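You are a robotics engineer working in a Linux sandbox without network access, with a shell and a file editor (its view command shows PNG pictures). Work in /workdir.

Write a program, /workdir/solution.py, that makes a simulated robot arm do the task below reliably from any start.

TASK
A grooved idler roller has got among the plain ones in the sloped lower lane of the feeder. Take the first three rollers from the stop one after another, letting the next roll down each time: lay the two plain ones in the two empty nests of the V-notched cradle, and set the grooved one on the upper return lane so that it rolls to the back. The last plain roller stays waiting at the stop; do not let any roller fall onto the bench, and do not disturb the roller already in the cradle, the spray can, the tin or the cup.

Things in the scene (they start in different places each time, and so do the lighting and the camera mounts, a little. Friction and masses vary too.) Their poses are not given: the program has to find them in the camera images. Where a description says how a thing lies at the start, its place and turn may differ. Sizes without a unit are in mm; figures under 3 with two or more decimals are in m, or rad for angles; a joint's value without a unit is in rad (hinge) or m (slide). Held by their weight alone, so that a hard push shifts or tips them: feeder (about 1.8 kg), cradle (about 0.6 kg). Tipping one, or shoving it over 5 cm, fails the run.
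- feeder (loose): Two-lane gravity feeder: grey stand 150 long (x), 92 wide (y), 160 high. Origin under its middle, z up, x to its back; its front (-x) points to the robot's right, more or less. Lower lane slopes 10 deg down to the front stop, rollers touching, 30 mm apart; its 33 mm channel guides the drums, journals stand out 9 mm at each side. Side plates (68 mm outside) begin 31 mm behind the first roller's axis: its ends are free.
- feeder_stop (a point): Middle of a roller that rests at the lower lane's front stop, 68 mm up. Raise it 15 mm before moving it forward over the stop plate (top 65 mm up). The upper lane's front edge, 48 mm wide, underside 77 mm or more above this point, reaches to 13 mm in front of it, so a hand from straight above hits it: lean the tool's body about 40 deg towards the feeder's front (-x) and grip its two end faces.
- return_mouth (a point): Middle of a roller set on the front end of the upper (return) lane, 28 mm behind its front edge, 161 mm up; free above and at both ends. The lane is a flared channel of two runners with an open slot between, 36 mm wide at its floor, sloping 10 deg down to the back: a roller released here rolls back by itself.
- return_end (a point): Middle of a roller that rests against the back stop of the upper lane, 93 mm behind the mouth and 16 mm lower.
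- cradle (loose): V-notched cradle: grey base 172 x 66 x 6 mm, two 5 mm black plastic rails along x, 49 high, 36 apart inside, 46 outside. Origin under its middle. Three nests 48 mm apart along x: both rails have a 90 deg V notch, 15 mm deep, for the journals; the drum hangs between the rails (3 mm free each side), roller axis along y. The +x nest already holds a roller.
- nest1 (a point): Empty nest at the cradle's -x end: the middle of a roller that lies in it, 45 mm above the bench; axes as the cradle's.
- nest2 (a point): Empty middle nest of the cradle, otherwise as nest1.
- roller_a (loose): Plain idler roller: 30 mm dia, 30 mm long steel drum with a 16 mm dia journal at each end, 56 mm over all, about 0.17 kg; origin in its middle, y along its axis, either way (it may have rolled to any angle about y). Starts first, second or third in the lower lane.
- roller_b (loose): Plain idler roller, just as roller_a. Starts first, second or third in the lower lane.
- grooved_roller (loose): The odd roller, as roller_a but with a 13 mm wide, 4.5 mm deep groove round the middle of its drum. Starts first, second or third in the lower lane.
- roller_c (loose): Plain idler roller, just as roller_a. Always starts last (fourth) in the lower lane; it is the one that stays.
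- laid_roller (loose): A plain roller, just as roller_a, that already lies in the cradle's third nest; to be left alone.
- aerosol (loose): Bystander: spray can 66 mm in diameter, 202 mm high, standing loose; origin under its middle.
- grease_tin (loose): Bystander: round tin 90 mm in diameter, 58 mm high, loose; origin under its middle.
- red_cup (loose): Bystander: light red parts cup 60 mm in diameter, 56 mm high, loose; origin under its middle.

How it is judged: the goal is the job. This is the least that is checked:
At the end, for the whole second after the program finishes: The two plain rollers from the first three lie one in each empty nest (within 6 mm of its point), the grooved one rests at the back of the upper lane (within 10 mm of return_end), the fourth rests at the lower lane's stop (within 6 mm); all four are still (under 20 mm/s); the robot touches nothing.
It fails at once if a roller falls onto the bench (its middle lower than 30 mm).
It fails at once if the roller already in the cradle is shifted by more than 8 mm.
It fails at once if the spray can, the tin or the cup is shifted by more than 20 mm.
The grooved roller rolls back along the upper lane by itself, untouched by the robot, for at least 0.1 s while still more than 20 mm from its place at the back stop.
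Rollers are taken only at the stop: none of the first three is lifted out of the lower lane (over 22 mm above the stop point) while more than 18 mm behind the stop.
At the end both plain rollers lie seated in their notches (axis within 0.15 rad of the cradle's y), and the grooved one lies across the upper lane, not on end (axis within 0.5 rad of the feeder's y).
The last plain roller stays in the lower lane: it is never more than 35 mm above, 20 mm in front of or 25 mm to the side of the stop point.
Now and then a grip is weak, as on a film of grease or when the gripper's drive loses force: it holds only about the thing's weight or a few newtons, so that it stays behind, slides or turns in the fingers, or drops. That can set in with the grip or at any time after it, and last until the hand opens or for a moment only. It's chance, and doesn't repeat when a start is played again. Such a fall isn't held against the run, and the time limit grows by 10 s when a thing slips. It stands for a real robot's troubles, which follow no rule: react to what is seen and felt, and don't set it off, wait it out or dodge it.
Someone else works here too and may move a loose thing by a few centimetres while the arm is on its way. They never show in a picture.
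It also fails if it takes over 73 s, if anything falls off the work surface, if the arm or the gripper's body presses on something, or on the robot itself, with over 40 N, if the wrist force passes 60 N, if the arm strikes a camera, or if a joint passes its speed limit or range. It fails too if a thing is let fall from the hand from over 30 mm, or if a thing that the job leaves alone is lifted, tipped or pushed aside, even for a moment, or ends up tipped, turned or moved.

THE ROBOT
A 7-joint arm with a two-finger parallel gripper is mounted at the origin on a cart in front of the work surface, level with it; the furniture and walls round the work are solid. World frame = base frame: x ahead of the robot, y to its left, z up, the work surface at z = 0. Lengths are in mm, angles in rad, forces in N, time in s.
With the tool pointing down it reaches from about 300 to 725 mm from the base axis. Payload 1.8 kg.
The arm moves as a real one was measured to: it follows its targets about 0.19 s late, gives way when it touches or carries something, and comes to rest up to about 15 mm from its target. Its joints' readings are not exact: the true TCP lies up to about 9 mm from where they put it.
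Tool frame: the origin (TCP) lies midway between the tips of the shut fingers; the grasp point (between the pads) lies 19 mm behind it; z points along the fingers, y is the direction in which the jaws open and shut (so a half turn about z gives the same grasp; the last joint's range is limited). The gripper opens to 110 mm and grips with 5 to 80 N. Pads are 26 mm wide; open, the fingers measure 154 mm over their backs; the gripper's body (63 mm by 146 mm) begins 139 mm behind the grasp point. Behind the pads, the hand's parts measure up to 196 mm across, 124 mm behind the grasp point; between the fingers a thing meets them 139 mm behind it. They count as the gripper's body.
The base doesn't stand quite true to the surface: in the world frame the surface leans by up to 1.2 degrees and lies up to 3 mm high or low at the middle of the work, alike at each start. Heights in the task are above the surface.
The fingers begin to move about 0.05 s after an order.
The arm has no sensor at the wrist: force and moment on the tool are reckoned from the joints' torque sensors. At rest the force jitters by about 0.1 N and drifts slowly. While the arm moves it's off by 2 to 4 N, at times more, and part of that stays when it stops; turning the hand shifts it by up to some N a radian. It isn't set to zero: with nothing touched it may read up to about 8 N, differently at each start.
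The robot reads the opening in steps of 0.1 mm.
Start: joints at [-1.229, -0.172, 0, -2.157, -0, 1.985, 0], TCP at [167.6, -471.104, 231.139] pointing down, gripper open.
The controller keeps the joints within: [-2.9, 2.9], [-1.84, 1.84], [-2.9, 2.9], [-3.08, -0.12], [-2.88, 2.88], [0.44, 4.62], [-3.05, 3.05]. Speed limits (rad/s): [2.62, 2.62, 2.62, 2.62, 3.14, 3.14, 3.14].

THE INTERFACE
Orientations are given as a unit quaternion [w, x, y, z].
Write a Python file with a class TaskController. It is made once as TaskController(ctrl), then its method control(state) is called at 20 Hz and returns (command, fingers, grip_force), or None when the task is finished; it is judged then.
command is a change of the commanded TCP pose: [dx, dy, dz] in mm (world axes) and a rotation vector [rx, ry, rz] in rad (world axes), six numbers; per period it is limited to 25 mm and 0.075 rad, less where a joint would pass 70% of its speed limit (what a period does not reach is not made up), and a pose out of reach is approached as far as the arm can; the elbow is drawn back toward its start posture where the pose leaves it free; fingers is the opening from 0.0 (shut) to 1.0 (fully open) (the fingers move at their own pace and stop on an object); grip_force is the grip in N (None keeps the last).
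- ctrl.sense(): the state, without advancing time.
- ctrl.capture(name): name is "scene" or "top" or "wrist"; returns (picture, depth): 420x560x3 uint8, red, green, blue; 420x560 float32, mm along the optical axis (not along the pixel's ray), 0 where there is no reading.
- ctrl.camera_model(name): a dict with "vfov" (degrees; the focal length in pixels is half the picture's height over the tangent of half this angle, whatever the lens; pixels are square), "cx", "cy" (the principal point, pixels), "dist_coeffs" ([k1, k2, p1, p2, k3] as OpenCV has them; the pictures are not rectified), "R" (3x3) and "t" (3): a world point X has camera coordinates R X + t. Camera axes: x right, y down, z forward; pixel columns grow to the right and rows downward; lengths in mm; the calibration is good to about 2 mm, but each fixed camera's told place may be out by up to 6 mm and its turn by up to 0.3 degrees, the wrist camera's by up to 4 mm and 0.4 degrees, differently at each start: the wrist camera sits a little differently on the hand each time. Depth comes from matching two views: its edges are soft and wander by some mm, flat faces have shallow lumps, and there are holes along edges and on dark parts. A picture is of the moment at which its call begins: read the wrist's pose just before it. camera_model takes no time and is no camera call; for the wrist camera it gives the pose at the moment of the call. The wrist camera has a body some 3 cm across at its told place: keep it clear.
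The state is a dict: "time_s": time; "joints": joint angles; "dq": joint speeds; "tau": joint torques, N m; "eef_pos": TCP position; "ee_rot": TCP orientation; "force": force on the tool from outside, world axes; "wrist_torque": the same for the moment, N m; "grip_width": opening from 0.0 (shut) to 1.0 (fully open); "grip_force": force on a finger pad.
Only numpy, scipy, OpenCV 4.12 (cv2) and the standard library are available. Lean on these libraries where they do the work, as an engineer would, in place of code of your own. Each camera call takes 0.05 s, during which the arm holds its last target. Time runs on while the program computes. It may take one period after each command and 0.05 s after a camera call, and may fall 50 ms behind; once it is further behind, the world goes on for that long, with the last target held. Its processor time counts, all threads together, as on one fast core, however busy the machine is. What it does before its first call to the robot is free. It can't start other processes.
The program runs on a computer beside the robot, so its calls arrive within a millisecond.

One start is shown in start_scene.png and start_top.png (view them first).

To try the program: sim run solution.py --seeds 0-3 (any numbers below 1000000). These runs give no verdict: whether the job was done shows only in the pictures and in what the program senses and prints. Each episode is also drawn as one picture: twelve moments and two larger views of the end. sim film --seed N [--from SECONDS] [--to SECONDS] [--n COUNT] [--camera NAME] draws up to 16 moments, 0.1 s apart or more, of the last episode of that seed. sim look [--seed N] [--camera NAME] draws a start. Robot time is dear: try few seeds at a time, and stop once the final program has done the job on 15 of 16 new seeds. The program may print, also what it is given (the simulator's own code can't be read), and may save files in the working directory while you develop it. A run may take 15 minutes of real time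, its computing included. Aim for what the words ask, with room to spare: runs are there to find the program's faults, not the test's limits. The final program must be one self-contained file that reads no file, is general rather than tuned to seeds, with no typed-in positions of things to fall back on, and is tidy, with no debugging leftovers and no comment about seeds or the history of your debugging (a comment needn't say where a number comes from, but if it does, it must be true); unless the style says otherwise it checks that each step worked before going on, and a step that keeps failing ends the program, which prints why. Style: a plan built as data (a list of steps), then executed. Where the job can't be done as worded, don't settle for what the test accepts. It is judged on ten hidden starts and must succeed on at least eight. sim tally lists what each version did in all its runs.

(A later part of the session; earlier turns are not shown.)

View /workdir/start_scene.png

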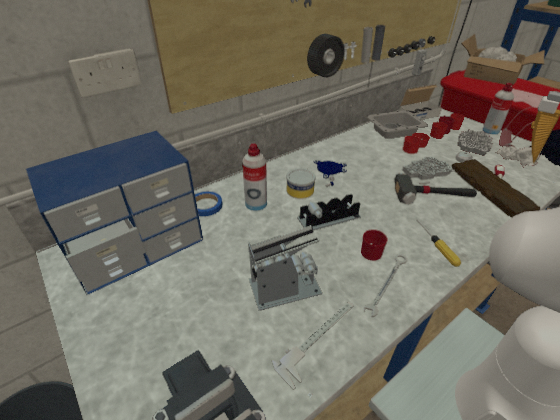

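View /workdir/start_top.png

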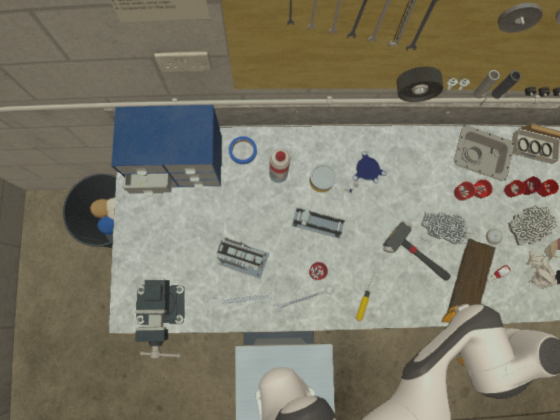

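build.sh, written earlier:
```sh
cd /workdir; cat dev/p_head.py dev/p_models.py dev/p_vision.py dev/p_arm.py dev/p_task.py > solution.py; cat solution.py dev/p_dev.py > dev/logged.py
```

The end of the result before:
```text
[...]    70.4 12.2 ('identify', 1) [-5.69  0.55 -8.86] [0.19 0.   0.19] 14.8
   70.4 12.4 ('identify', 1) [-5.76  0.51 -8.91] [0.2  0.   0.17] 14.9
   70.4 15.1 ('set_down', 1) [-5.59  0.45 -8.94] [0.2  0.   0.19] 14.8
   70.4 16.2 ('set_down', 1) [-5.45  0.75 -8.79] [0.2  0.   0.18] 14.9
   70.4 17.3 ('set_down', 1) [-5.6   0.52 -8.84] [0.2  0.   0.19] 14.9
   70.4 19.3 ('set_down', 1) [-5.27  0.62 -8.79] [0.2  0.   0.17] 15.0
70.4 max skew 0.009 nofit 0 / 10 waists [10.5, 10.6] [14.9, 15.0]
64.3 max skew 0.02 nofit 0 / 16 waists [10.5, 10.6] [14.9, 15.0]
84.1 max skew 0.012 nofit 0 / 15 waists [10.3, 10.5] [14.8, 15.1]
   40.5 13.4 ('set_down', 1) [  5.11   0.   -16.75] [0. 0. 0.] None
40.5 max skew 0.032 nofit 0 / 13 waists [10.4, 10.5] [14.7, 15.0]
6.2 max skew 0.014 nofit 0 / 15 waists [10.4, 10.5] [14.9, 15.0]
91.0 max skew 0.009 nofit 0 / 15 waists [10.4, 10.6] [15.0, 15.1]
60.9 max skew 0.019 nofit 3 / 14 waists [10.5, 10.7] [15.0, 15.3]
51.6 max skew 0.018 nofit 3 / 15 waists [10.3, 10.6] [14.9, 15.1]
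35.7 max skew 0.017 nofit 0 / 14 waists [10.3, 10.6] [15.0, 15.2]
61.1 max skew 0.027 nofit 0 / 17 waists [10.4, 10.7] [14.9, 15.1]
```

```bash
cd /workdir && sh dev/build.sh; wc solution.py; cat solution.py | head -420
```

```bash
cd /workdir && sed -n 421,860p solution.py
```

```bash
cd /workdir && sed -n '861,$p' solution.py; sim tally
```

```text
 1131  6639 56145 solution.py
"""Sort the first three rollers of a gravity feeder.

Plain rollers go to the empty nests of the cradle, the grooved one to the feeder's return lane.
The top camera finds the feeder and the cradle roughly. The wrist camera, calibrated on the
fingers, then locates them from their black parts before every pick and every placing.
The job is a list of steps (see build_plan); each step checks its own result.

Lengths are in mm, angles in rad, forces in N, times in s. Poses are 4x4 matrices.
"""
from dataclasses import dataclass
from functools import cached_property, partial

import cv2
import numpy as np
from scipy.ndimage import convolve1d
from scipy.optimize import least_squares
from scipy.spatial.transform import Rotation, Slerp

cv2.setNumThreads(1)

# ---------------------------------------------------------------- dimensions

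PERIOD = 0.05
FULL_OPENING = 110.0
PAD_HALF_WIDTH = 13.0
DRUM_RADIUS, GROOVE_RADIUS, JOURNAL_RADIUS = 15.0, 10.5, 8.0
ROLLER_LENGTH, ROLLER_WEIGHT = 56.0, 1.67
NARROWEST_GRIP = 46.8       # read on a roller's end faces; the pads give by some mm
LANE_SLOPE = np.radians(10)

# The feeder's frame lies on the bench under the stop point, x to the feeder's back.
STOP = np.array([0.0, 0.0, 68.0])
QUEUE_PITCH = 2 * DRUM_RADIUS * np.array([np.cos(LANE_SLOPE), 0.0, np.sin(LANE_SLOPE)])
MOUTH = np.array([15.0, 0.0, 161.0])
LANE_END = np.array([108.0, 0.0, 145.0])
LANE_FRONT_X, LANE_BACK_X = -13.0, 123.0

# The cradle's frame lies on the bench under its middle.
NESTS = (np.array([0.0, 0.0, 45.0]), np.array([-48.0, 0.0, 45.0]))
LAID = np.array([48.0, 0.0, 45.0])
RAIL_TOP, RAIL_HALF_LENGTH, NOTCH_DEPTH = 49.0, 82.0, 15.0

ORIGIN, UP = np.zeros(3), np.array([0.0, 0.0, 1.0])


# ---------------------------------------------------------------- poses

def pose(position=ORIGIN, rotation=np.eye(3)):
    result = np.eye(4)
    result[:3, :3], result[:3, 3] = rotation, position
    return result


def turn(rotvec):
    return Rotation.from_rotvec(rotvec).as_matrix()


def apply(frame, points):
    return np.asarray(points) @ frame[:3, :3].T + frame[:3, 3]


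def into(frame, points):
    return (np.asarray(points) - frame[:3, 3]) @ frame[:3, :3]


def difference(goal, start):
    """Shift and rotation vector, in world axes, that take start to goal."""
    rotvec = Rotation.from_matrix(goal[:3, :3] @ start[:3, :3].T).as_rotvec()
    return np.r_[goal[:3, 3] - start[:3, 3], rotvec]


def displaced(start, change):
    return pose(start[:3, 3] + change[:3], turn(change[3:]) @ start[:3, :3])


def heading(frame):
    return np.arctan2(frame[1, 0], frame[0, 0])


def shifted(start, shift):
    return pose(start[:3, 3] + shift, start[:3, :3])


def tool_pose(state):
    return pose(state["eef_pos"], Rotation.from_quat(np.roll(state["ee_rot"], -1)).as_matrix())


def thinned(points, cell):
    return points[np.unique(np.round(points / cell).astype(int) @ (1 << 20, 1 << 10, 1), return_index=True)[1]]


# ---------------------------------------------------------------- models of the things

def prism_edges(outline, low, high, axes=(0, 2, 1), spacing=3.0):
    """Points on the edges of an anticlockwise outline extruded from low to high.

    Each row holds a point, its edge's direction and the normals of the two faces that meet there.
    axes names the coordinates of the outline and then that of the extrusion.
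    """
    corners = np.asarray(outline, float)
    sides = np.roll(corners, -1, axis=0) - corners
    normals = np.c_[sides[:, 1], -sides[:, 0], np.zeros(len(sides))]
    normals /= np.linalg.norm(normals, axis=1, keepdims=True)
    rows = []
    for i, (corner, side) in enumerate(zip(corners, sides)):
        edges = [(np.r_[corner, low], np.r_[side, 0], -UP), (np.r_[corner, high], np.r_[side, 0], UP),
                 (np.r_[corner, low], (high - low) * UP, normals[i - 1])]
        for start, span, other in edges:
            length = np.linalg.norm(span)
            count = max(3, int(length / spacing))
            rows += [(start + span * (k + 1) / (count + 1), span / length, normals[i], other)
                     for k in range(count)]
    return np.array(rows)[:, :, np.argsort(axes)]


def lane_floor(x):
    return MOUTH[2] - DRUM_RADIUS / np.cos(LANE_SLOPE) - (x - MOUTH[0]) * np.tan(LANE_SLOPE)


def runner_edges():
    front, back = lane_floor(LANE_FRONT_X), lane_floor(LANE_BACK_X)
    outline = [(LANE_FRONT_X, front - 2), (LANE_BACK_X, back - 2), (LANE_BACK_X, back), (LANE_FRONT_X, front)]
    return np.concatenate([prism_edges(outline, 9, 18), prism_edges(outline, -18, -9)])


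def rail_edges():
    outline = [(-RAIL_HALF_LENGTH, 6), (RAIL_HALF_LENGTH, 6), (RAIL_HALF_LENGTH, RAIL_TOP)]
    for x, _, _ in (LAID, *NESTS):
        outline += [(x + NOTCH_DEPTH, RAIL_TOP), (x, RAIL_TOP - NOTCH_DEPTH), (x - NOTCH_DEPTH, RAIL_TOP)]
    outline.append((-RAIL_HALF_LENGTH, RAIL_TOP))
    return np.concatenate([prism_edges(outline, 18, 23), prism_edges(outline, -23, -18)])


def finger_edges(opening):
    """Edges of the fingers' wedge-shaped ends, in the tool frame."""
    half = opening / 2
    outline = [(half, 0), (half, -70), (half + 30, -70), (half + 0.3, 0)]
    edges = prism_edges(outline, -PAD_HALF_WIDTH, PAD_HALF_WIDTH, axes=(1, 2, 0), spacing=2.0)
    edges = edges[edges[:, 0, 2] > -69]
    return np.concatenate([edges, edges * (1, -1, 1)])


def samples(xs, ys, height):
    """Rows (x, y, height) over a grid; height is a number or a function of x."""
    x, y = (a.ravel() for a in np.meshgrid(xs, ys))
    return np.c_[x, y, height(x) if callable(height) else np.full(len(x), height)]


@dataclass(frozen=True)
class Shape:
    """What a thing looks like from above."""
    name: str
    heights: np.ndarray     # rows (x, y, height), the first of which is a prominent point
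    tolerance: float        # a height that is out by this much counts as wrong
    edges: np.ndarray = None    # of its black parts, see prism_edges
    solid: np.ndarray = None    # points on its surface and
    free: np.ndarray = None     # points just off it, which tell where it lies along its length


FEEDER = Shape("feeder", np.concatenate([
    samples([70], [15], lane_floor),
    samples(np.arange(-8, 120, 9), [-16, -13, 13, 16], lane_floor),
    samples([-4, 4], [-3, 3], 82), samples([24, 32], [0], 87), samples([75, 85, 95], [0], 96),
    samples(np.arange(-10, 30, 9), [-42, 42], 6),
    samples(np.arange(-10, 130, 14), [-60, 60], 0),
    samples([-40, 145], np.arange(-30, 31, 10), 0)]), 40.0, runner_edges(),
    solid=samples(LANE_FRONT_X + np.arange(2, 15, 3), [-15, -12, 12, 15], lane_floor),
    free=samples(LANE_FRONT_X - np.arange(2, 15, 3), [-15, -12, 12, 15], lane_floor))

CRADLE = Shape("cradle", np.concatenate([
    samples([48, 43, 53], [0, -5, 5, -10, 10], 58), samples([48], [-21, 21], 52),
    samples([-74, -68, -27, -21, 21, 27, 74], [-20.5, 20.5], 42),
    samples([-48, 0], [-20.5, 20.5], 34),
    samples([-27, -21, 21], [-5, 0, 5], 8),
    samples(np.arange(-80, 81, 16), [-42, 42], 0),
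    samples([-100, 100], np.arange(-20, 21, 10), 0)]), 25.0, rail_edges(),
    solid=samples(LAID[0] + np.arange(-10, 11, 5), [-9, -3, 3, 9], 57),
    free=samples(LAID[0] + np.array([-26, -23, -20, 20, 23]), [-9, -3, 3, 9], 57))

ROLLER = Shape("roller", np.concatenate([
    samples([0], [0, -5, 5, -10, 10], 29), samples([-7, 7], [-10, 0, 10], 27),
    samples([-2, 2], [-23, -20, 20, 23], 22),
    samples([-24, 24], [-20, -10, 0, 10, 20], 0), samples([-8, 0, 8], [-38, 38], 0)]), 12.0)


# ---------------------------------------------------------------- vision

class View:
    """One picture with its depth, and the measurements that can be made in it."""

    CELL = 3.0
    rays = {}

    def __init__(self, name, picture, depth, model, hand=None, mount=None):
        """For the wrist camera, hand is the tool's pose and mount corrects the camera's told pose."""
        self.picture, self.depth, self.hand = picture, depth, hand
        self.camera = np.linalg.inv(pose(model["t"], model["R"]))
        if hand is not None:
            self.camera = hand @ mount @ np.linalg.inv(hand) @ self.camera
        focal = depth.shape[0] / 2 / np.tan(np.radians(model["vfov"]) / 2)
        self.matrix = np.array([[focal, 0, model["cx"]], [0, focal, model["cy"]], [0, 0, 1]])
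        self.distortion = np.asarray(model["dist_coeffs"], float)
        if name not in self.rays:
            pixels = np.indices(depth.shape, np.float32)[::-1].transpose(1, 2, 0).reshape(-1, 1, 2)
            flat = cv2.undistortPoints(pixels, self.matrix, self.distortion).reshape(*depth.shape, 2)
            self.rays[name] = np.dstack([flat, np.ones_like(depth)])
        self.ray = self.rays[name]

    def cloud(self, stride=1, window=np.s_[:, :]):
        depth, ray = self.depth[window][::stride, ::stride], self.ray[window][::stride, ::stride]
        return apply(self.camera, ray[depth > 0] * depth[depth > 0, None])

    def cloud_near(self, centre, radius):
        """The points seen in the part of the picture that a ball about centre covers."""
        u, v = self.project(centre)
        reach = radius * self.matrix[0, 0] / into(self.camera, centre)[2]
        top, bottom, left, right = (max(0, int(a)) for a in (v - reach, v + reach, u - reach, u + reach))
        return self.cloud(window=np.s_[top:bottom, left:right])

    def project(self, points):
        """Pixel columns and rows of world points."""
        local = into(self.camera, points)
        x, y = local[..., 0] / local[..., 2], local[..., 1] / local[..., 2]
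        k1, k2, p1, p2, k3 = self.distortion
        r2 = x * x + y * y
        radial = 1 + r2 * (k1 + r2 * (k2 + r2 * k3))
        u = x * radial + 2 * p1 * x * y + p2 * (r2 + 2 * x * x)
        v = y * radial + 2 * p2 * x * y + p1 * (r2 + 2 * y * y)
        return self.matrix[0, 0] * u + self.matrix[0, 2], self.matrix[1, 1] * v + self.matrix[1, 2]

    def sample(self, image, points, interpolation):
        u, v = self.project(points)
        return cv2.remap(image, np.float32(u), np.float32(v), interpolation)

    @cached_property
    def blue(self):
        """In the blue channel both the black parts and the orange fingers are dark."""
        return np.float32(self.picture[..., 2])

    @cached_property
    def bench(self):
        """A frame whose xy plane is the bench as this picture shows it."""
        points = self.cloud(stride=5)
        points = points[(np.abs(points[:, 2]) < 25) & (points[:, 0] > 250) & (np.abs(points[:, 1]) < 600)]
        if len(points) < 200:
            return np.eye(4)
        design = np.c_[points[:, :2], np.ones(len(points))]
        keep = np.ones(len(points), bool)
        for _ in range(6):
            plane = np.linalg.lstsq(design[keep], points[keep, 2], rcond=None)[0]
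            misfit = np.abs(points[:, 2] - design @ plane)
            keep = misfit < 3.5 * np.median(misfit[keep])
        return pose((0, 0, plane[2]), turn([plane[1], -plane[0], 0]))

    def on_bench(self, frame):
        """The frame set upright on the bench of this picture."""
        x, y, _ = into(self.bench, frame[:3, 3])
        return self.bench @ pose((x, y, 0), turn(heading(frame) * UP))

    def surroundings(self, firm=False):
        """The points seen, without those on the robot's own hand and, if firm, those on soft depth edges."""
        if self.hand is None:
            return self.cloud()
        depth = self.depth[::2, ::2]
        points = apply(self.camera, self.ray[::2, ::2] * depth[..., None])
        x, y, z = into(self.hand, points).transpose(2, 0, 1)
        fingers = (z < 4) & (np.abs(x) < 35) & (np.abs(y) < 110) & (np.abs(y) > 20)
        own = (depth > 0) & (fingers | (z < -130))
        keep = (depth > 0) & (cv2.dilate(np.uint8(own), np.ones((9, 9))) == 0)
        if firm:
            keep &= cv2.morphologyEx(self.depth, cv2.MORPH_GRADIENT, np.ones((3, 3)))[::2, ::2] < 7
        return points[keep]

    def height_map(self, centre, reach):
        """Greatest height above the bench in each cell of a square about centre; NaN where unseen."""
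        points = into(self.bench, self.surroundings())
        corner, size = into(self.bench, centre)[:2] - reach, int(2 * reach / self.CELL)
        cells = np.round((points[:, :2] - corner) / self.CELL).astype(int)
        inside = np.all((cells >= 0) & (cells < size), axis=1) & (points[:, 2] > -30)
        heights = np.full(size * size, -99, np.float32)
        np.maximum.at(heights, cells[inside] @ (size, 1), np.float32(points[inside, 2]))
        heights = heights.reshape(size, size)
        heights = np.where(heights > -99, heights, cv2.dilate(heights, np.ones((2, 2))))
        return np.where(heights > -99, heights, np.nan), corner

    def search(self, shape, centre, reach, headings, count=1):
        """Best matches of the shape's heights within reach of centre, as (misfit 0..1, pose)."""
        margin = int(np.linalg.norm(shape.heights[:, :2] - shape.heights[0, :2], axis=1).max() / self.CELL) + 2
        heights, corner = self.height_map(centre, reach + margin * self.CELL)
        inner = heights[margin:-margin, margin:-margin]
        anchors = np.argwhere(np.abs(inner - shape.heights[0, 2]) < 0.4 * shape.tolerance) + margin
        anchors = anchors[anchors.sum(axis=1) % 2 == 0]
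        if not len(anchors):
            return []
        misfits = []
        for angle in headings:
            offsets = (shape.heights - shape.heights[0]) @ turn(angle * UP)[:2].T
            offsets = np.round(offsets / self.CELL).astype(int) @ (len(heights), 1)
            seen = heights.ravel()[(anchors @ (len(heights), 1))[:, None] + offsets]
            wrong = np.minimum(np.abs(seen - np.float32(shape.heights[:, 2])) / shape.tolerance, 1)
            misfits.append(np.where(np.isnan(wrong), 0.4, wrong).mean(axis=1))
        best, misfit = np.argmin(misfits, axis=0), np.min(misfits, axis=0)
        matches = []
        while len(matches) < count and misfit.min() < 1:
            i = misfit.argmin()
            rotation = turn(headings[best[i]] * UP)
            origin = np.r_[corner + anchors[i] * self.CELL - (rotation @ shape.heights[0])[:2], 0]
            matches.append((misfit[i], self.bench @ pose(origin, rotation)))
            misfit[np.linalg.norm(anchors - anchors[i], axis=1) * self.CELL < 25] = 1
        return matches

    def paleness(self, shape, frame):
        """How light the picture is about the shape's black parts, as a share of its usual lightness."""
        light = self.picture.max(axis=2)
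        darkest = cv2.erode(light, np.ones((5, 5)))
        return self.sample(darkest, apply(frame, shape.edges[None, :, 0]), cv2.INTER_NEAREST).mean() / np.median(light)

    def edge_offsets(self, edges, frame, reach):
        """How far the dark outline in the picture lies from each visible outline point of the model.

        Returns the points and their outward directions (both in frame), the offsets, and the
        outline's contrast there, which is 0 where none was found.
        """
        point, along, face_a, face_b = edges.transpose(1, 0, 2)
        sight = point - into(frame, self.camera[:3, 3])
        outline = np.sum(face_a * sight, axis=1) * np.sum(face_b * sight, axis=1) < 0
        outward = np.cross(sight, along)
        outward *= np.sign(np.sum(outward * (face_a + face_b), axis=1))[:, None]
        point, outward = point[outline], outward[outline]
        outward /= np.linalg.norm(outward, axis=1, keepdims=True)

        world = apply(frame, point)
        u, v = self.project(world)
        visible = (u > 5) & (v > 5) & (u < self.depth.shape[1] - 5) & (v < self.depth.shape[0] - 5)
        visible &= ~(self.gap_behind(world) < -50)
        point, outward = point[visible], outward[visible]
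        if not len(point):
            return point, outward, np.zeros(0), np.zeros(0)

        step = 0.4
        steps = np.arange(-int(reach / step) - 3, int(reach / step) + 4) * step
        line = apply(frame, point[:, None] + outward[:, None] * steps[:, None])
        profile = self.sample(self.blue, line, cv2.INTER_LINEAR)
        rise = profile[:, 4:] - profile[:, :-4]
        contrast = rise / (profile[:, 4:] + profile[:, :-4] + 20)
        near = np.abs(np.arange(rise.shape[1]) - contrast.argmax(axis=1)[:, None]) <= 3
        weight = np.maximum(rise, 0) ** 2 * near + 1e-9
        offset = weight @ steps[2:-2] / weight.sum(axis=1)
        contrast = contrast.max(axis=1)
        return point, outward, offset, contrast * ((contrast > 0.12) & (np.abs(offset) < reach))

    def fit_edges(self, edges, frame, freedom, reaches=(7, 5, 3, 2, 1.5)):
        """Move frame until the model's outline meets the picture's.

        freedom is how far the frame may be out, as a shift and a turn in its own axes.
        Returns the frame and the share of the visible outline that agrees with it.
        """
        moved, stiffness = np.zeros(6), np.diag(1 / np.square(freedom))
        for reach in reaches:
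            point, outward, offset, contrast = self.edge_offsets(edges, frame, reach)
            found = contrast > 0
            if found.sum() < 30:
                return frame, 0.0
            design, offset = np.c_[outward, np.cross(point, outward)][found], offset[found]
            change = np.zeros(6)
            for scale in np.geomspace(reach, max(0.4, reach / 6), 5):
                weighted = design.T / (1 + ((offset - design @ change) / scale) ** 2) ** 2
                change = np.linalg.solve(weighted @ design + stiffness, weighted @ offset - stiffness @ moved)
            moved += change
            frame = frame @ pose(change[:3], turn(change[3:]))
        return frame, np.sum(np.abs(offset - design @ change) < 0.8) / len(found)

    def gap_behind(self, points):
        """How much further away than each world point the picture's surface is; NaN in holes."""
        measured = self.sample(self.depth, points[None], cv2.INTER_NEAREST)[0]
        return np.where(measured > 0, measured - into(self.camera, points)[:, 2], np.nan)

    def support(self, shape, frame):
        """A score for the shape lying at frame that falls off along its length."""
        lengthwise = shape.edges[:, 0, 0]
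        _, _, offset, contrast = self.edge_offsets(shape.edges[np.abs(lengthwise - lengthwise.mean()) > 35], frame, 2.5)
        solid, free = (self.gap_behind(apply(frame, points)) for points in (shape.solid, shape.free))
        return np.sum(contrast / (1 + (offset / 2) ** 2)) - 0.7 * (np.sum(solid > 12) + np.sum(np.abs(free) < 12))

    def locate(self, shape, guess, reach=90):
        """Exact pose of the feeder or the cradle, which may have been moved from guess; None if unseen."""
        headings = heading(guess) + np.radians(np.arange(-24, 25, 4))
        freedom = (20, 20, 0.3, 1e-4, 1e-4, 0.2)
        matches = self.search(shape, apply(guess, shape.heights[0] * (1, 1, 0)), reach, headings)
        for start in [rough for _, rough in matches] + [self.on_bench(guess)]:
            # The long edges hardly say where the thing lies along its length, so that is scanned.
            frame, _ = self.fit_edges(shape.edges, start, freedom, reaches=(7, 5, 3))
            frame = max((frame @ pose((x, 0, 0)) for x in np.arange(-27, 28, 3)), key=partial(self.support, shape))
            frame, agreement = self.fit_edges(shape.edges, frame, freedom, reaches=(3, 2, 1.5))
            if agreement > 0.4:
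                return frame
        return None

    def roller_near(self, frame, expected, reach):
        """The roller that lies along frame's y axis within reach of the point expected, or None."""
        points = into(frame, self.cloud_near(apply(frame, expected), 30 + reach)) - expected
        points = points[np.hypot(points[:, 0], points[:, 2]) < DRUM_RADIUS + reach + 3]
        rims = points[(np.abs(points[:, 1]) > 8.5) & (np.abs(points[:, 1]) < 12.5)][:, ::2]
        if len(rims) < 60:
            return None
        eye = (into(frame, self.camera[:3, 3]) - expected)[::2]
        eye /= np.linalg.norm(eye)

        def facing(points, centre):
            radial = points - centre[..., None, :]
            radius = np.linalg.norm(radial, axis=-1)
            return radius, radial @ eye > 0.6 * radius

        span = np.linspace(-reach, reach, 11)
        centres = samples(span, span, 0)[:, :2]
        radius, front = facing(rims[::4], centres)
        centre = centres[np.argmax(np.sum(front & (np.abs(radius - DRUM_RADIUS) < 0.8 + reach / 10), axis=1))]
        for band in (3.0, 1.5):
            radius, front = facing(rims, centre)
            arc = rims[front & (np.abs(radius - DRUM_RADIUS) < band)]
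```

```text
            if len(arc) < 50:
                return None
            centre = least_squares(lambda c: np.linalg.norm(arc - c, axis=1) - DRUM_RADIUS, centre).x
        radius, front = facing(points[np.abs(points[:, 1]) < 3][:, ::2], centre)
        if front.sum() < 20 or np.linalg.norm(centre) > reach:
            return None
        return Roller(expected + (centre[0], 0, centre[1]), np.median(radius[front]))

    def drum_at(self, frame, centre):
        """Whether the crown of a drum shows at centre; works through the upper lane's slot."""
        points = into(frame, self.cloud_near(apply(frame, centre), 20)) - centre
        radius = np.hypot(points[:, 0], points[:, 2])
        crown = (np.abs(points[:, 1]) < 4) & (points[:, 2] > 6) & (radius < DRUM_RADIUS + 2)
        return np.sum(crown & (radius > GROOVE_RADIUS - 2)) > 25

    def fit_roller(self, frame):
        """Pose of a roller that lies near frame, roughly along its y axis but in any way; or None."""
        def moved(change):
            return frame @ pose(change[:3], turn((change[3], 0, change[4])))

        def misfit(change, points):
            x, y, z = into(moved(change), points).T
            drum = 0.5 + 0.5 * np.tanh((DRUM_RADIUS - np.abs(y)) / 2)
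            return np.hypot(x, z) - JOURNAL_RADIUS - (DRUM_RADIUS - JOURNAL_RADIUS) * drum

        cloud = self.cloud_near(frame[:3, 3], 48)
        cloud = cloud[::1 + len(cloud) // 8000]
        for band in (7, 5, 3, 2):
            local, eye = into(frame, cloud), into(frame, self.camera[:3, 3])[::2]
            front = local[:, ::2] @ eye > 0.6 * np.linalg.norm(eye) * np.linalg.norm(local[:, ::2], axis=1)
            beside_groove = (np.abs(local[:, 1]) > 8) & (np.abs(local[:, 1]) < 25)
            arc = cloud[front & beside_groove & (np.abs(misfit(np.zeros(5), cloud)) < band)]
            if len(arc) < 80:
                return None
            fit = least_squares(misfit, np.zeros(5), args=(arc,), loss="soft_l1", f_scale=0.5,
                                x_scale=(1, 1, 1, 0.05, 0.05), max_nfev=8)
            frame = moved(fit.x)
        along = into(frame, arc)[np.abs(fit.fun) < 1, 1]
        parts = np.histogram(along, (-25, -18, -13, 0, 13, 18, 25))[0][[0, 2, 3, 5]]
        return frame if parts.min() >= 8 and len(along) > 0.6 * len(arc) else None

    def roller_among(self, frame, places):
        """Pose of a roller that lies roughly along frame's y axis at one of the places, or None."""
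        fits = (self.fit_roller(frame @ pose(place)) for place in places)
        return next((fit for fit in fits if fit is not None), None)

    def things_round(self, roller):
        """Points on whatever stands near the roller at this pose and reaches up to the fingertips."""
        everything, firm = self.surroundings(), self.surroundings(firm=True)
        x, y, _ = into(roller, firm).T
        firm = firm[(np.abs(x) > DRUM_RADIUS + 6) | (np.abs(y) > ROLLER_LENGTH / 2 + 8)]
        level = into(self.bench, roller[:3, 3])[2]
        # Thin walls show only as soft edges, but so does the roller's outline: hence two levels.
        return thinned(np.r_[firm[into(self.bench, firm)[:, 2] > level - 5],
                             everything[into(self.bench, everything)[:, 2] > level + DRUM_RADIUS + 6]], 4)

    def roller_on_bench(self, centre, reach):
        """Pose of a grey roller that lies loose on the bench within reach of centre, or None."""
        for misfit, frame in self.search(ROLLER, centre, reach, np.radians(np.arange(0, 180, 10)), count=4):
            frame = self.fit_roller(frame @ pose(DRUM_RADIUS * UP)) if misfit < 0.4 else None
            if frame is not None:
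                colour = self.sample(self.picture, apply(frame, [[(0, 10, DRUM_RADIUS)]]), cv2.INTER_LINEAR)
                if colour.min() > max(40, 0.6 * colour.max()):
                    return frame
        return None


@dataclass(frozen=True)
class Roller:
    centre: np.ndarray
    waist: float            # radius round the middle of the drum

    @property
    def grooved(self):
        return bool(self.waist < (DRUM_RADIUS + GROOVE_RADIUS) / 2)


# ---------------------------------------------------------------- the arm

class StepFailed(Exception):
    pass


class RollerLost(StepFailed):
    pass


class Arm:
    """Follows a reference pose, making up for the joints' friction and the roller's weight.

    Its moves are generators that yield once per control period.
    """

    # Per joint: offset, length and sine of the twist (modified Denavit-Hartenberg).
    LINKS = ((0, 333, 0), (0, 0, -1), (0, 316, 1), (82.5, 0, 1), (-82.5, 384, -1), (0, 0, 1), (88, 0, 1))
    SHOULDER, WRIST_TO_TCP = np.array([0.0, 0.0, 333.0]), 348.0
    MOST_FOLDED = 275.0     # from shoulder to wrist, with the elbow at the end of its range
    JOINT_STIFFNESS = np.diag([40, 30, 50, 25, 35, 25, 10])         # N m / rad
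    TOOL_STIFFNESS = np.diag([70, 70, 70, 6, 6, 6])                 # N / m, N m / rad
    FRICTION = np.array([0.18, 0.34, 0.2, 0.3, 0.84, 0.72, 0.22])   # N m
    GAIN, INTEGRAL_GAIN = 0.3, 2.0
    REVERSAL = 0.001        # joint travel over which its friction is taken to build up
    FROM_SI = np.array([1000, 1000, 1000, 1, 1, 1])
    LAG = slice(-8, -4)     # the past references that the arm should be at by now
    SMOOTHING = np.hanning(11)[1:-1] / np.hanning(11).sum()

    def __init__(self, state):
        self.state = state
        self.reference = self.commanded = tool_pose(state)
        self.history = [self.reference] * 8
        self.error, self.trim = np.zeros(6), np.zeros(6)
        self.sliding = np.zeros(7)      # which way each joint is being driven against its friction, -1..1
        self.opening, self.grip_force = FULL_OPENING, 20.0
        self.holding = False

    @property
    def width(self):
        return self.state["grip_width"] * FULL_OPENING

    def jacobian(self):
        frame, axes, origins = np.eye(4), [], []
        for (a, d, twist), angle in zip(self.LINKS, self.state["joints"]):
            c, s, flat = np.cos(angle), np.sin(angle), 1 - abs(twist)
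            frame = frame @ np.array([[c, -s, 0, a], [s * flat, c * flat, -twist, -twist * d],
                                      [s * twist, c * twist, flat, flat * d], [0, 0, 0, 1]])
            axes.append(frame[:3, 2])
            origins.append(frame[:3, 3])
        return np.c_[np.cross(axes, self.state["eef_pos"] - origins) / 1000, axes].T

    def command(self):
        """This period's answer to the robot."""
        advance = difference(self.reference, self.history[-1])
        self.history = self.history[1:] + [self.reference]
        actual = tool_pose(self.state)
        self.error = np.mean([difference(past, actual) for past in self.history[self.LAG]], axis=0)
        correction = self.INTEGRAL_GAIN * PERIOD * self.error
        self.trim += correction

        jacobian = self.jacobian()
        wanted = np.linalg.pinv(jacobian) @ ((advance + correction) / self.FROM_SI)
        self.sliding = np.clip(self.sliding + wanted / self.REVERSAL, -1, 1)
        torque = self.FRICTION * self.sliding + jacobian[2] * ROLLER_WEIGHT * self.holding
        stiffness = jacobian.T @ self.TOOL_STIFFNESS @ jacobian + self.JOINT_STIFFNESS
        lead = self.FROM_SI * (jacobian @ np.linalg.solve(stiffness, torque))

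        change = difference(displaced(self.reference, self.trim + self.GAIN * self.error + lead), self.commanded)
        change /= max(1, np.linalg.norm(change[:3]) / 24, np.linalg.norm(change[3:]) / 0.074)
        self.commanded = displaced(self.commanded, change)
        return change, self.opening / FULL_OPENING, self.grip_force

    def stay(self):
        """Stop correcting towards the old reference, and let friction hold the arm where it is."""
        self.reference = tool_pose(self.state)
        self.history = [self.reference] * len(self.history)
        self.sliding = np.zeros(7)

    def tick(self):
        yield
        if self.holding and self.width < NARROWEST_GRIP:
            self.holding = False
            raise RollerLost("the roller has left the fingers")

    def wait(self, seconds):
        for _ in range(round(seconds / PERIOD)):
            yield from self.tick()

    def path(self, waypoints, speed):
        """A pose for each period along straight lines through the waypoints, with the corners rounded."""
        poses = np.array([self.reference, *waypoints])
        legs = np.array([difference(b, a) for a, b in zip(poses, poses[1:])])
        travel = np.maximum(np.linalg.norm(legs[:, :3], axis=1), 240 * np.linalg.norm(legs[:, 3:], axis=1))
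        times = np.r_[0, np.cumsum(travel / speed + 1e-3)] / PERIOD
        pad = len(self.SMOOTHING) // 2
        ticks = np.clip(np.arange(1 - pad, np.ceil(times[-1]) + pad + 1), 0, times[-1])
        positions = np.array([np.interp(ticks, times, axis) for axis in poses[:, :3, 3].T]).T
        rotations = Slerp(times, Rotation.from_matrix(poses[:, :3, :3]))(ticks).as_matrix()
        positions, rotations = (convolve1d(a, self.SMOOTHING, axis=0, mode="nearest")
                                for a in (positions, rotations))
        return [pose(p, r) for p, r in zip(positions, Rotation.from_matrix(rotations).as_matrix())]

    def move(self, waypoints, speed):
        """Go through the waypoints; on meeting something, back away and fail."""
        start, force, pad_force = self.reference, self.state["force"], self.state["grip_force"]
        for self.reference in self.path(waypoints, speed):
            yield from self.tick()
            finger_touches = not self.holding and self.state["grip_force"] > pad_force + 2
            if finger_touches or np.linalg.norm(self.state["force"] - force) > (12 if speed < 100 else 24):
                back = difference(start, tool_pose(self.state))
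                back *= min(1, 25 / (np.linalg.norm(back[:3]) + 1e-6))
                for self.reference in self.path([displaced(tool_pose(self.state), back)], 150):
                    yield from self.tick()
                raise StepFailed("the hand met something")

    def settle(self, tolerance, patience=0.7):
        """Wait until the tool is at its reference, within tolerance along its own axes."""
        yield from self.wait(0.2)
        for _ in range(round(patience / PERIOD)):
            error = (self.reference[:3, 3] - self.state["eef_pos"]) @ self.reference[:3, :3]
            if np.all(np.abs(error) < tolerance):
                return
            yield from self.tick()

    def fingers_to(self, opening, seconds):
        for self.opening in np.linspace(self.width, opening, round(seconds / PERIOD) + 1)[1:]:
            yield from self.tick()


def hand_pose(frame, point, lean, held):
    """Tool pose that has its point held at frame's point, jaws along y, body leaning towards -x."""
    c, s = np.cos(lean), np.sin(lean)
    rotation = frame[:3, :3] @ np.array([[c, 0, s], [0, -1, 0], [s, 0, -c]])
    return pose(apply(frame, point) - rotation @ held, rotation)


def facing(frame, point, wanted=None):
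    """frame moved to its point and, if that brings its heading nearer to wanted, turned about.

    Without wanted, it gets the heading that suits the range of the arm's last joint.
    """
    frame = frame @ pose(point)
    if wanted is None:
        wanted = np.arctan2(frame[1, 3], frame[0, 3]) + np.radians(55)
    return frame if np.cos(heading(frame) - wanted) > 0 else frame @ pose(rotation=turn(np.pi * UP))


def backed(tool, distance):
    return shifted(tool, -distance * tool[:3, 2])


def clearance(poses, opening, points):
    """Least room that the hand has at any of the poses, to the points and to the elbow's limit."""
    half = opening / 2
    # Centres and half sizes of boxes round one finger, its carriage, the body, the camera and the wrist.
    boxes = [(0, half + 0.2 * z, 6 - z, PAD_HALF_WIDTH, 0.2 * z, 6) for z in range(12, 109, 12)]
    boxes += [(0, half + 22, -133, 16, 22, 25), (0, 0, -215, 32, 73, 57), (60, 0, -221, 30, 25, 20),
              (0, 0, -370, 55, 55, 100)]
    centres, sizes = np.hsplit(np.array(boxes, float), 2)
    room = np.inf
    for tool in poses:
        local = into(tool, points)
        local[:, 1] = np.abs(local[:, 1])
        local = local[(np.abs(local[:, 0]) < 130) & (local[:, 1] < 140) & (local[:, 2] < 40)]
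        gaps = np.maximum(np.abs(local[:, None] - centres) - sizes, 0)
        shoulder = np.linalg.norm(backed(tool, Arm.WRIST_TO_TCP)[:3, 3] - Arm.SHOULDER) - Arm.MOST_FOLDED
        room = min(room, shoulder, np.sqrt(np.sum(gaps ** 2, axis=2).min(initial=40 ** 2)))
    return room


def first_with_room(options, room_of, enough):
    """The first option with enough room or, failing that, the one with the most."""
    rooms = []
    for option in options:
        rooms.append(room_of(option))
        if rooms[-1] >= enough:
            break
    return options[int(np.argmax(rooms))]


# ---------------------------------------------------------------- the plan

@dataclass(frozen=True)
class Step:
    action: str
    roller: int = 0         # which of the three rollers the step is about, from 1
    retry_from: str = None  # the step to go back to if this one fails; itself if None


def build_plan():
    plan = [Step("calibrate_camera"), Step("survey_bench"), Step("inspect_cradle")]
    for roller in (1, 2, 3):
        plan += [Step("grip_at_stop", roller),
                 Step("lift", roller, retry_from="grip_at_stop"),
                 Step("withdraw", roller),
                 Step("identify", roller),
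                 Step("set_down", roller),
                 Step("check_placed", roller)]
    return plan + [Step("check_last_roller")]


TIME_LIMIT = 73.0
MAX_FAILURES = 4
WORKSPACE_MIDDLE, WORKSPACE_REACH = np.array([500.0, 0.0, 0.0]), 420.0    # what the arm can work on
FAST, CARRYING, SLOW, CREEP, LANDING = 260.0, 160.0, 95.0, 55.0, 35.0

PICK_OPENING = 76.0
SQUEEZE_OPENING = 42.0          # wider than a drum, so that a roller that slips off is not caught by it
GRIP_FORCE = 18.0
GRIP_POINT = np.array([2.0, 0.0, -18.0])        # where in the hand a roller is taken from the feeder
TIP_GRIP_POINT = np.array([0.0, 0.0, -9.0])     # and where from the bench
LIFT = 21.0
MOUTH_LEAN = np.radians(26)     # lets the camera see the upper lane's front edge past the roller
PERCHED = STOP + 17 * UP        # a roller that has dropped back on to the stop plate and the next roller


@dataclass(frozen=True)
class Access:
    """A way for the hand to reach the feeder's stop and to leave it."""
    lean: float
    sidestep: float

    @property
    def standoff(self):
        """A steep hand comes down on both sides of the upper lane, so it has to start from above that."""
        return 80.0 if self.lean > np.radians(24) else 125.0

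    @property
    def way_out(self):
        return [STOP + (-24, 0, LIFT + 3), STOP + (-44 if self.sidestep else -55, self.sidestep, 42)]


ACCESSES = [Access(np.radians(lean), sidestep)
            for lean in (38, 32, 26, 20, 13, 6) for sidestep in ((0,) if lean > 24 else (0, 45, -45))]


class TaskController:
    def __init__(self, ctrl):
        self.ctrl = ctrl
        self.arm = None
        self.mount = np.eye(4)
        self.feeder = self.cradle = self.obstacles = None
        self.cradle_heading = None  # of the hand, when it is over the cradle
        self.access = ACCESSES[0]
        self.held = GRIP_POINT      # the roller's middle in the tool frame
        self.skew = np.zeros(3)     # and its turn away from the jaws' axis
        self.grooved = {}           # by roller number
        self.empty_nests = [0, 1]   # indices into NESTS
        self.nest = None            # the one that the present roller goes to
        self.job = self.execute(build_plan())

    def control(self, state):
        self.arm = self.arm or Arm(state)
        self.arm.state = state
        try:
            next(self.job)
        except StopIteration:
            return None
        return self.arm.command()

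    def execute(self, plan):
        """Run the steps in turn. A step may return the name of the step to go on from."""
        index_of = {(step.action, step.roller): i for i, step in enumerate(plan)}
        failures = dict.fromkeys(plan, 0)
        index, lost = 0, False
        while index < len(plan):
            step = plan[index]
            try:
                resume = yield from getattr(self, "recover" if lost else step.action)(step.roller)
                index, lost = index_of[resume, step.roller] if resume else index + 1, False
            except StepFailed as failure:
                failures[step] += 1
                print(f"{self.arm.state['time_s']:.1f} s, {step.action} {step.roller or ''}: {failure}")
                if failures[step] >= MAX_FAILURES:
                    print(f"Giving up, because {step.action} keeps failing: {failure}")
                    return
                lost = lost or isinstance(failure, RollerLost)
                if not lost:
                    index = index_of[step.retry_from or step.action, step.roller]
                yield
        print("Done: two plain rollers are in the cradle and the grooved one is on the return lane.")

    # ------------------------------------------------------------ looking

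    def look(self, camera="wrist"):
        hand = tool_pose(self.ctrl.sense()) if camera == "wrist" else None
        model = self.ctrl.camera_model(camera)
        return View(camera, *self.ctrl.capture(camera), model, hand, self.mount)

    def look_at(self, shape):
        """Take a wrist picture and bring the feeder's or the cradle's pose up to date from it."""
        view = self.look()
        frame = view.locate(shape, getattr(self, shape.name))
        if frame is None:
            raise StepFailed(f"the {shape.name} can't be made out")
        setattr(self, shape.name, frame)
        return view

    def see_held(self, view):
        """The roller in the hand, or None; notes how it has slid or turned in the fingers."""
        roller = view.roller_near(view.hand, self.held, 10) or view.roller_near(view.hand, self.held, 22)
        if not roller:
            return None
        self.held, self.skew = roller.centre, np.zeros(3)
        exact = view.fit_roller(view.hand @ pose(roller.centre))
        if exact is not None:
            skew = difference(exact, view.hand)[3:] @ view.hand[:3, :3]
            if np.linalg.norm(skew) > 0.09:
                self.held, self.skew = into(view.hand, exact[:3, 3]), skew
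                return view.roller_near(exact, ORIGIN, 5)
        return roller

    # ------------------------------------------------------------ moving

    def fixture_points(self):
        feeder = np.concatenate([samples(np.arange(-15, 131, 15), [-25, 0, 25], z) for z in (80, 120, 158)])
        cradle = samples(np.arange(-80, 81, 20), [-25, 0, 25], 60)
        return np.r_[apply(self.feeder, feeder), apply(self.cradle, cradle)]

    def travel(self, goal):
        """Go to goal by the most direct route that leaves the hand room."""
        arm, start = self.arm, self.arm.reference
        points = np.r_[self.obstacles, self.fixture_points()]
        span = difference(goal, start)
        inward = -np.r_[goal[:2, 3] + start[:2, 3], 0]
        inward /= np.linalg.norm(inward)
        corner = shifted(goal, -span[2] * UP) if span[2] < 0 else shifted(start, span[2] * UP)
        routes = [[goal], [corner, goal]]
        if np.linalg.norm(span[:3]) > 50:
            routes += [[shifted(displaced(start, span * share), pull * inward + rise * UP) for share in (0.15, 0.85)]
                       + [goal] for pull, rise in ((35, 0), (0, 40), (70, 0), (50, 70), (0, 130))]
        width = max(arm.width, arm.opening)
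        enough = min(28, clearance([start, goal], width, points) - 2)
        route = first_with_room(routes, lambda route: clearance(arm.path(route, 500), width, points), enough)
        yield from arm.move(route, CARRYING if arm.holding else FAST)

    def close_in(self, aim, stages, angle=0.03):
        """Work through the stages of an approach, looking afresh at each.

        aim takes a picture and returns the tool's pose in it and a function from distance left to
        tool pose. A stage is (distance left, tolerance along the tool's axes, speed to the next stage);
        angle is the tolerance for the tool's turn.
        """
        stage, goal_at = 0, None
        yield from self.arm.wait(0.2)
        for _ in range(3 * len(stages) + 1):
            distance, tolerance, speed = stages[stage]
            previous, (hand, goal_at) = goal_at, aim()
            miss = difference(goal_at(distance), hand)
            error, way = np.abs(miss[:3] @ hand[:3, :3]), []
            if np.all(error < tolerance) and np.linalg.norm(miss[3:]) < (angle if stage else 0.12):
                if stage == len(stages) - 1:
                    self.arm.state = self.ctrl.sense()
                    self.arm.stay()
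                    return
                stage += 1
            elif stage and error.max() > 7:
                stage, speed = stage - 1, SLOW
                way = [previous(stages[stage][0])]
            yield from self.arm.move(way + [goal_at(stages[stage][0])], speed)
            yield from self.arm.settle(0.7 * np.asarray(stages[stage][1]))
        raise StepFailed("the hand does not come into line")
```

```text

    def grip(self, point):
        """Shut the fingers on a roller's end faces, its middle being at the tool's point."""
        arm = self.arm
        arm.grip_force = GRIP_FORCE
        yield from arm.fingers_to(SQUEEZE_OPENING, 0.35)
        yield from arm.wait(0.2)
        width, force = arm.width, arm.state["grip_force"]
        if not NARROWEST_GRIP < width < ROLLER_LENGTH + 3 or force < GRIP_FORCE / 2:
            yield from self.release()
            yield from arm.move([backed(arm.reference, 35)], SLOW)
            raise StepFailed(f"poor grip: {width:.1f} mm wide, {force:.0f} N")
        arm.stay()
        arm.holding, self.held, self.skew = True, point, np.zeros(3)

    def release(self):
        self.arm.holding = False
        self.arm.opening = PICK_OPENING
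        yield from self.arm.wait(0.3)

    def face_stop(self, rise=0.0):
        """Choose how to get at the feeder's stop, and go to where that approach begins, or above it."""
        def room(access):
            grasp, *out = (hand_pose(self.feeder, point, access.lean, GRIP_POINT)
                           for point in (STOP, *access.way_out))
            way_in = [backed(grasp, distance) for distance in np.linspace(0, access.standoff, 4)]
            return min(clearance(way_in, PICK_OPENING, tall), clearance(out, ROLLER_LENGTH, tall))

        tall = self.obstacles[self.obstacles[:, 2] > 70]
        self.access = first_with_room(ACCESSES, room, 20)
        self.arm.opening = PICK_OPENING
        grasp = hand_pose(self.feeder, STOP, self.access.lean, GRIP_POINT)
        yield from self.travel(shifted(backed(grasp, self.access.standoff), rise * UP))

    def over_cradle(self, point, held=GRIP_POINT):
        return hand_pose(facing(self.cradle, point, self.cradle_heading), ORIGIN, 0.0, held)

    def destination(self, number):
        return FEEDER if self.grooved[number] else CRADLE

    def is_placed(self, view, number):
        if self.grooved[number]:
            roller = view.roller_near(self.feeder, LANE_END, 8)
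            return bool(roller) and np.linalg.norm(roller.centre - LANE_END) < 6
        roller = view.roller_near(self.cradle, NESTS[self.nest], 8)
        return bool(roller) and np.linalg.norm(roller.centre - NESTS[self.nest]) < 3.5

    # ------------------------------------------------------------ the steps

    def calibrate_camera(self, _):
        """Find how the wrist camera sits on the hand, from where it sees the fingers."""
        view = self.look()
        seen, agreement = view.fit_edges(finger_edges(self.arm.width), view.hand, (4, 4, 4, 0.005, 0.005, 0.005))
        if agreement < 0.5:
            raise StepFailed("the fingers can't be made out")
        self.mount = np.linalg.inv(seen) @ view.hand @ self.mount
        yield

    def survey_bench(self, _):
        """Find the feeder, the cradle and whatever else stands on the bench in the top picture."""
        view = self.look("top")
        for shape, headings in ((FEEDER, np.arange(12, 169, 6)), (CRADLE, np.arange(0, 360, 8))):
            matches = view.search(shape, WORKSPACE_MIDDLE, WORKSPACE_REACH, np.radians(headings), count=4)
            misfits = [misfit + 0.2 * view.paleness(shape, frame) for misfit, frame in matches]
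            if min(misfits, default=1) > 0.58:
                raise StepFailed(f"no {shape.name} within the arm's reach")
            setattr(self, shape.name, matches[np.argmin(misfits)][1])
        points = view.surroundings()
        points = points[(into(view.bench, points)[:, 2] > 25) & (points[:, 0] > 280) & (points[:, 2] < 500)]
        points = points[np.linalg.norm(points[:, :2], axis=1) < 950]
        for frame, middle, size in ((self.feeder, (55, 0), (105, 62)), (self.cradle, (0, 0), (100, 45))):
            points = points[np.any(np.abs(into(frame, points)[:, :2] - middle) > size, axis=1)]
        self.obstacles = thinned(points, 10)
        self.cradle_heading = heading(facing(self.cradle, ORIGIN))
        yield

    def inspect_cradle(self, _):
        """On the way to the feeder, make sure of the cradle and that its nests are empty."""
        above = self.over_cradle(NESTS[0] + 150 * UP)
        start = self.arm.reference
        swing = turn((heading(above) - heading(start)) / 2 * UP)
        halfway = pose((start[:3, 3] + above[:3, 3]) / 2, swing @ start[:3, :3])
        yield from self.arm.move([halfway, above], FAST)
        view = self.look_at(CRADLE)
        if any(view.roller_near(self.cradle, nest, 8) for nest in NESTS):
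            raise StepFailed("a nest is not empty")

    def grip_at_stop(self, _):
        def aim():
            view = self.look_at(FEEDER)
            roller = view.roller_near(self.feeder, STOP, 8) or view.roller_near(self.feeder, PERCHED, 10)
            if not roller and not view.drum_at(self.feeder, STOP):
                raise StepFailed("no roller at the stop")
            point = roller.centre if roller else STOP
            if np.linalg.norm(point - STOP) > 3:    # not seated, so it may lie off to one side
                askew = view.fit_roller(self.feeder @ pose(point))
                point = point if askew is None else into(self.feeder, askew[:3, 3])
            grasp = hand_pose(self.feeder, point, self.access.lean, GRIP_POINT)
            return view.hand, lambda distance: backed(grasp, distance)

        if self.arm.holding:
            yield from self.release()
        yield from self.face_stop()
        stages = [(self.access.standoff, 15, SLOW), (32, (5, 4, 7), CREEP), (0, (3, 3, 4), CREEP)]
        yield from self.close_in(aim, stages)
        yield from self.grip(GRIP_POINT)

    def lift(self, _):
        """Raise the roller above the stop plate; from here it can still be put back if the grip is weak."""
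        arm, grasp = self.arm, self.arm.reference
        yield from arm.move([shifted(grasp, LIFT * self.feeder[:3, 2])], CREEP)
        yield from arm.settle(3, patience=0.3)
        before = self.held
        self.see_held(self.look())
        slid = np.linalg.norm(self.held - before)
        if slid > 6 or self.skew.any() or arm.state["grip_force"] < GRIP_FORCE / 2:
            yield from arm.move([shifted(grasp, min(slid, LIFT) * UP)], CREEP)
            yield from arm.wait(0.2)
            yield from self.release()
            yield from arm.move([backed(grasp, 35)], SLOW)
            raise StepFailed("the grip is weak, so the roller was put back")

    def withdraw(self, _):
        way = [hand_pose(self.feeder, point, self.access.lean, self.held) for point in self.access.way_out]
        yield from self.arm.move(way, SLOW)

    def identify(self, number):
        """Tell from the roller in the hand whether it is the grooved one."""
        yield from self.arm.wait(0.1)
        roller = self.see_held(self.look())
        if not roller:
            raise StepFailed("the roller in the hand can't be made out")
        others = [grooved for other, grooved in self.grooved.items() if other != number]
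        if others.count(roller.grooved) >= (1 if roller.grooved else 2):
            raise StepFailed(f"one {'grooved' if roller.grooved else 'plain'} roller too many")
        self.grooved[number] = roller.grooved
        if not roller.grooved:
            self.nest = self.empty_nests[0]

    def set_down(self, number):
        """Carry the roller to its nest or to the return lane's mouth, lower it into place and let go."""
        def landing():
            if shape is CRADLE:
                place = self.over_cradle(NESTS[self.nest] + 0.5 * UP, ORIGIN)
            else:
                place = hand_pose(self.feeder, MOUTH + 0.5 * UP, MOUTH_LEAN, ORIGIN)
            # The drum and the fingers both have little room, so they share any skew between them.
            return place @ pose(rotation=turn(-self.skew / 2)) @ pose(-self.held)

        def aim():
            view = self.look_at(shape)
            if not self.see_held(view):
                raise StepFailed("the roller in the hand can't be made out")
            goal = landing()
            return view.hand, lambda height: shifted(goal, height * view.bench[:3, 2])

        shape = self.destination(number)
        hover = 60 if shape is CRADLE else 42
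        above = shifted(landing(), hover * UP)
        x, y, z = into(self.feeder, apply(self.arm.reference, self.held))
        if shape is FEEDER and np.hypot(x, y) < 110 and z < MOUTH[2] - 10:     # rise in front of the upper lane
            lean = min(self.access.lean, MOUTH_LEAN)
            front = hand_pose(self.feeder, (min(x, -44), y, MOUTH[2] + hover), lean, self.held)
            yield from self.arm.move([front, above], CARRYING)
        else:
            yield from self.travel(above)
        stages = [(hover, 15, SLOW), (21, (3.5, 1.4, 4.5), LANDING), (0, (3, 2.5, 2.5), LANDING)]
        yield from self.close_in(aim, stages, angle=0.08 if self.skew.any() else 0.03)
        yield from self.release()
        yield from self.arm.move([backed(self.arm.reference, hover)], CARRYING)

    def check_placed(self, number):
        shape = self.destination(number)
        for _ in range(5):
            yield from self.arm.wait(0.2)
            if self.is_placed(self.look_at(shape), number):
                if shape is CRADLE:
                    self.empty_nests.remove(self.nest)
                return
        raise RollerLost("the roller is not where it belongs")

    def check_last_roller(self, _):
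        if self.arm.state["time_s"] > TIME_LIMIT - 8:
            print("No time is left to look at the last roller again.")
            return
        yield from self.face_stop()
        yield from self.arm.wait(0.2)
        view = self.look_at(FEEDER)
        if not view.drum_at(self.feeder, STOP) or view.drum_at(self.feeder, STOP + QUEUE_PITCH):
            raise StepFailed("there is not just one roller, at the stop, in the lower lane")

    # ------------------------------------------------------------ after a slip

    def recover(self, number):
        """Find a roller that is no longer in the hand, and say from which step the job goes on."""
        arm = self.arm
        last_seen, stray = apply(tool_pose(arm.state), self.held), None
        arm.stay()
        yield from self.release()
        yield from arm.move([backed(arm.reference, 45)], CARRYING)

        if np.linalg.norm(into(self.feeder, last_seen) - STOP) < 70:
            yield from self.face_stop(rise=60)      # from lower down, the fourth roller is hidden
            yield from arm.wait(0.3)
            view = self.look_at(FEEDER)
            if (view.drum_at(self.feeder, STOP + (4 - number) * QUEUE_PITCH)
                    or view.roller_near(self.feeder, PERCHED, 10)):
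                return "grip_at_stop"
        elif self.grooved.get(number) and np.linalg.norm(into(self.feeder, last_seen) - MOUTH) < 130:
            yield from arm.wait(0.6)
            view = self.look_at(FEEDER)
            if self.is_placed(view, number):
                return "check_placed"
            stray = view.roller_among(self.feeder, samples(range(0, 101, 12), [0], lane_floor) + 18 * UP)
        elif np.linalg.norm(into(self.cradle, last_seen)[:2]) < 120:
            yield from self.travel(self.over_cradle((-24, 0, 130)))
            yield from arm.wait(0.3)
            view = self.look_at(CRADLE)
            for self.nest in self.empty_nests:
                if self.grooved.get(number) is False and self.is_placed(view, number):
                    return "check_placed"
            filled = [nest[0] for i, nest in enumerate(NESTS) if i not in self.empty_nests]
            free = [x for x in range(-72, 25, 12) if all(abs(x - taken) > 20 for taken in filled)]
            stray = view.roller_among(self.cradle, samples(free, [0], 52))

        if stray is None:
            view, stray = yield from self.search_bench(last_seen)
        yield from self.pick_stray(view, stray)
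        return "identify"

    def search_bench(self, last_seen):
        """Look down on the bench from a few places, nearest first, until a loose roller shows."""
        bearing = np.arctan2(last_seen[1], last_seen[0])
        for angle in np.clip(bearing + np.radians([-16, -44, 14]), -0.9, 0.6):
            below = pose(turn(angle * UP) @ (470, 0, 0), turn((angle + 1.0) * UP))
            yield from self.travel(hand_pose(below, 240 * UP, 0.0, ORIGIN))
            yield from self.arm.wait(0.2)
            view = self.look()
            stray = view.roller_on_bench(below[:3, 3], 360)
            if stray is not None:
                return view, stray
        raise StepFailed("the roller is nowhere to be seen")

    def pick_stray(self, view, stray):
        """Pick up the roller at the pose stray, leaning the hand away from whatever stands near it."""
        def room(lean):
            grasp = hand_pose(stray, ORIGIN, lean, TIP_GRIP_POINT)
            return clearance([backed(grasp, distance) for distance in (0, 30, 60, 90)], PICK_OPENING, points)

        def aim():
            nonlocal stray, points
            view = self.look()
            found = view.fit_roller(stray)
            if found is None:
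                found = view.roller_on_bench(stray[:3, 3], 90)
            if found is None:
                raise StepFailed("the roller has gone from where it was")
            stray = facing(found, ORIGIN, heading(stray))
            points = view.things_round(stray)
            if room(lean) <= 0:
                raise StepFailed("the roller lies where the fingers can't get at its ends")
            grasp = hand_pose(stray, ORIGIN, lean, TIP_GRIP_POINT)
            return view.hand, lambda distance: backed(grasp, distance)

        stray = facing(stray, ORIGIN)
        points = view.things_round(stray)
        lean = first_with_room(np.radians([0, 15, -15, 30, -30]), room, 8)
        yield from self.travel(backed(hand_pose(stray, ORIGIN, lean, TIP_GRIP_POINT), 90))
        yield from self.close_in(aim, [(90, 15, SLOW), (35, 6, CREEP), (0, (3, 4, 3), CREEP)], angle=0.1)
        yield from self.grip(TIP_GRIP_POINT)
        yield from self.arm.move([backed(self.arm.reference, 90)], SLOW)
versions 1-2: 7 runs
version 3, dev/gain.py: 1 runs, on seeds 0; peak wrist force 2 N, highest fall 0 mm, largest shift of a thing to be left alone 0 mm
version 4, dev/gain.py: 1 runs, on seeds 1; peak wrist force 1 N, highest fall 0 mm, largest shift of a thing to be left alone 0 mm
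version 5, dev/cap.py: 12 runs, on seeds 6-17; peak wrist force 0 N, highest fall 0 mm, largest shift of a thing to be left alone 0 mm
version 6, dev/logged.py: 1 runs, on seeds 0; peak wrist force 2 N, highest fall 0 mm, largest shift of a thing to be left alone 0 mm
version 7, dev/logged.py: 2 runs, on seeds 0-1; peak wrist force 4 N, highest fall 0 mm, largest shift of a thing to be left alone 0 mm
version 8, dev/logged.py: 4 runs, on seeds 0,2-3,14; peak wrist force 4 N, highest fall 0 mm, largest shift of a thing to be left alone 1 mm
version 9, dev/inject.py: 3 runs, on seeds 0,2-3; peak wrist force 6 N, highest fall 77 mm, largest shift of a thing to be left alone 0 mm
version 10, dev/inject.py: 3 runs, on seeds 0,2-3; peak wrist force 26 N, highest fall 59 mm, largest shift of a thing to be left alone 82 mm
version 11, dev/inject.py: 3 runs, on seeds 0,2-3; peak wrist force 5 N, highest fall 36 mm, largest shift of a thing to be left alone 0 mm
version 12, dev/inject.py: 1 runs, on seeds 2; peak wrist force 5 N, highest fall 59 mm, largest shift of a thing to be left alone 0 mm
version 13, dev/logged.py: 6 runs, on seeds 100-105; peak wrist force 5 N, highest fall 0 mm, largest shift of a thing to be left alone 0 mm
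version 14, dev/inject.py: 3 runs, on seeds 100-101,103; peak wrist force 5 N, highest fall 43 mm, largest shift of a thing to be left alone 0 mm
The program as it stands hasn't run.
```

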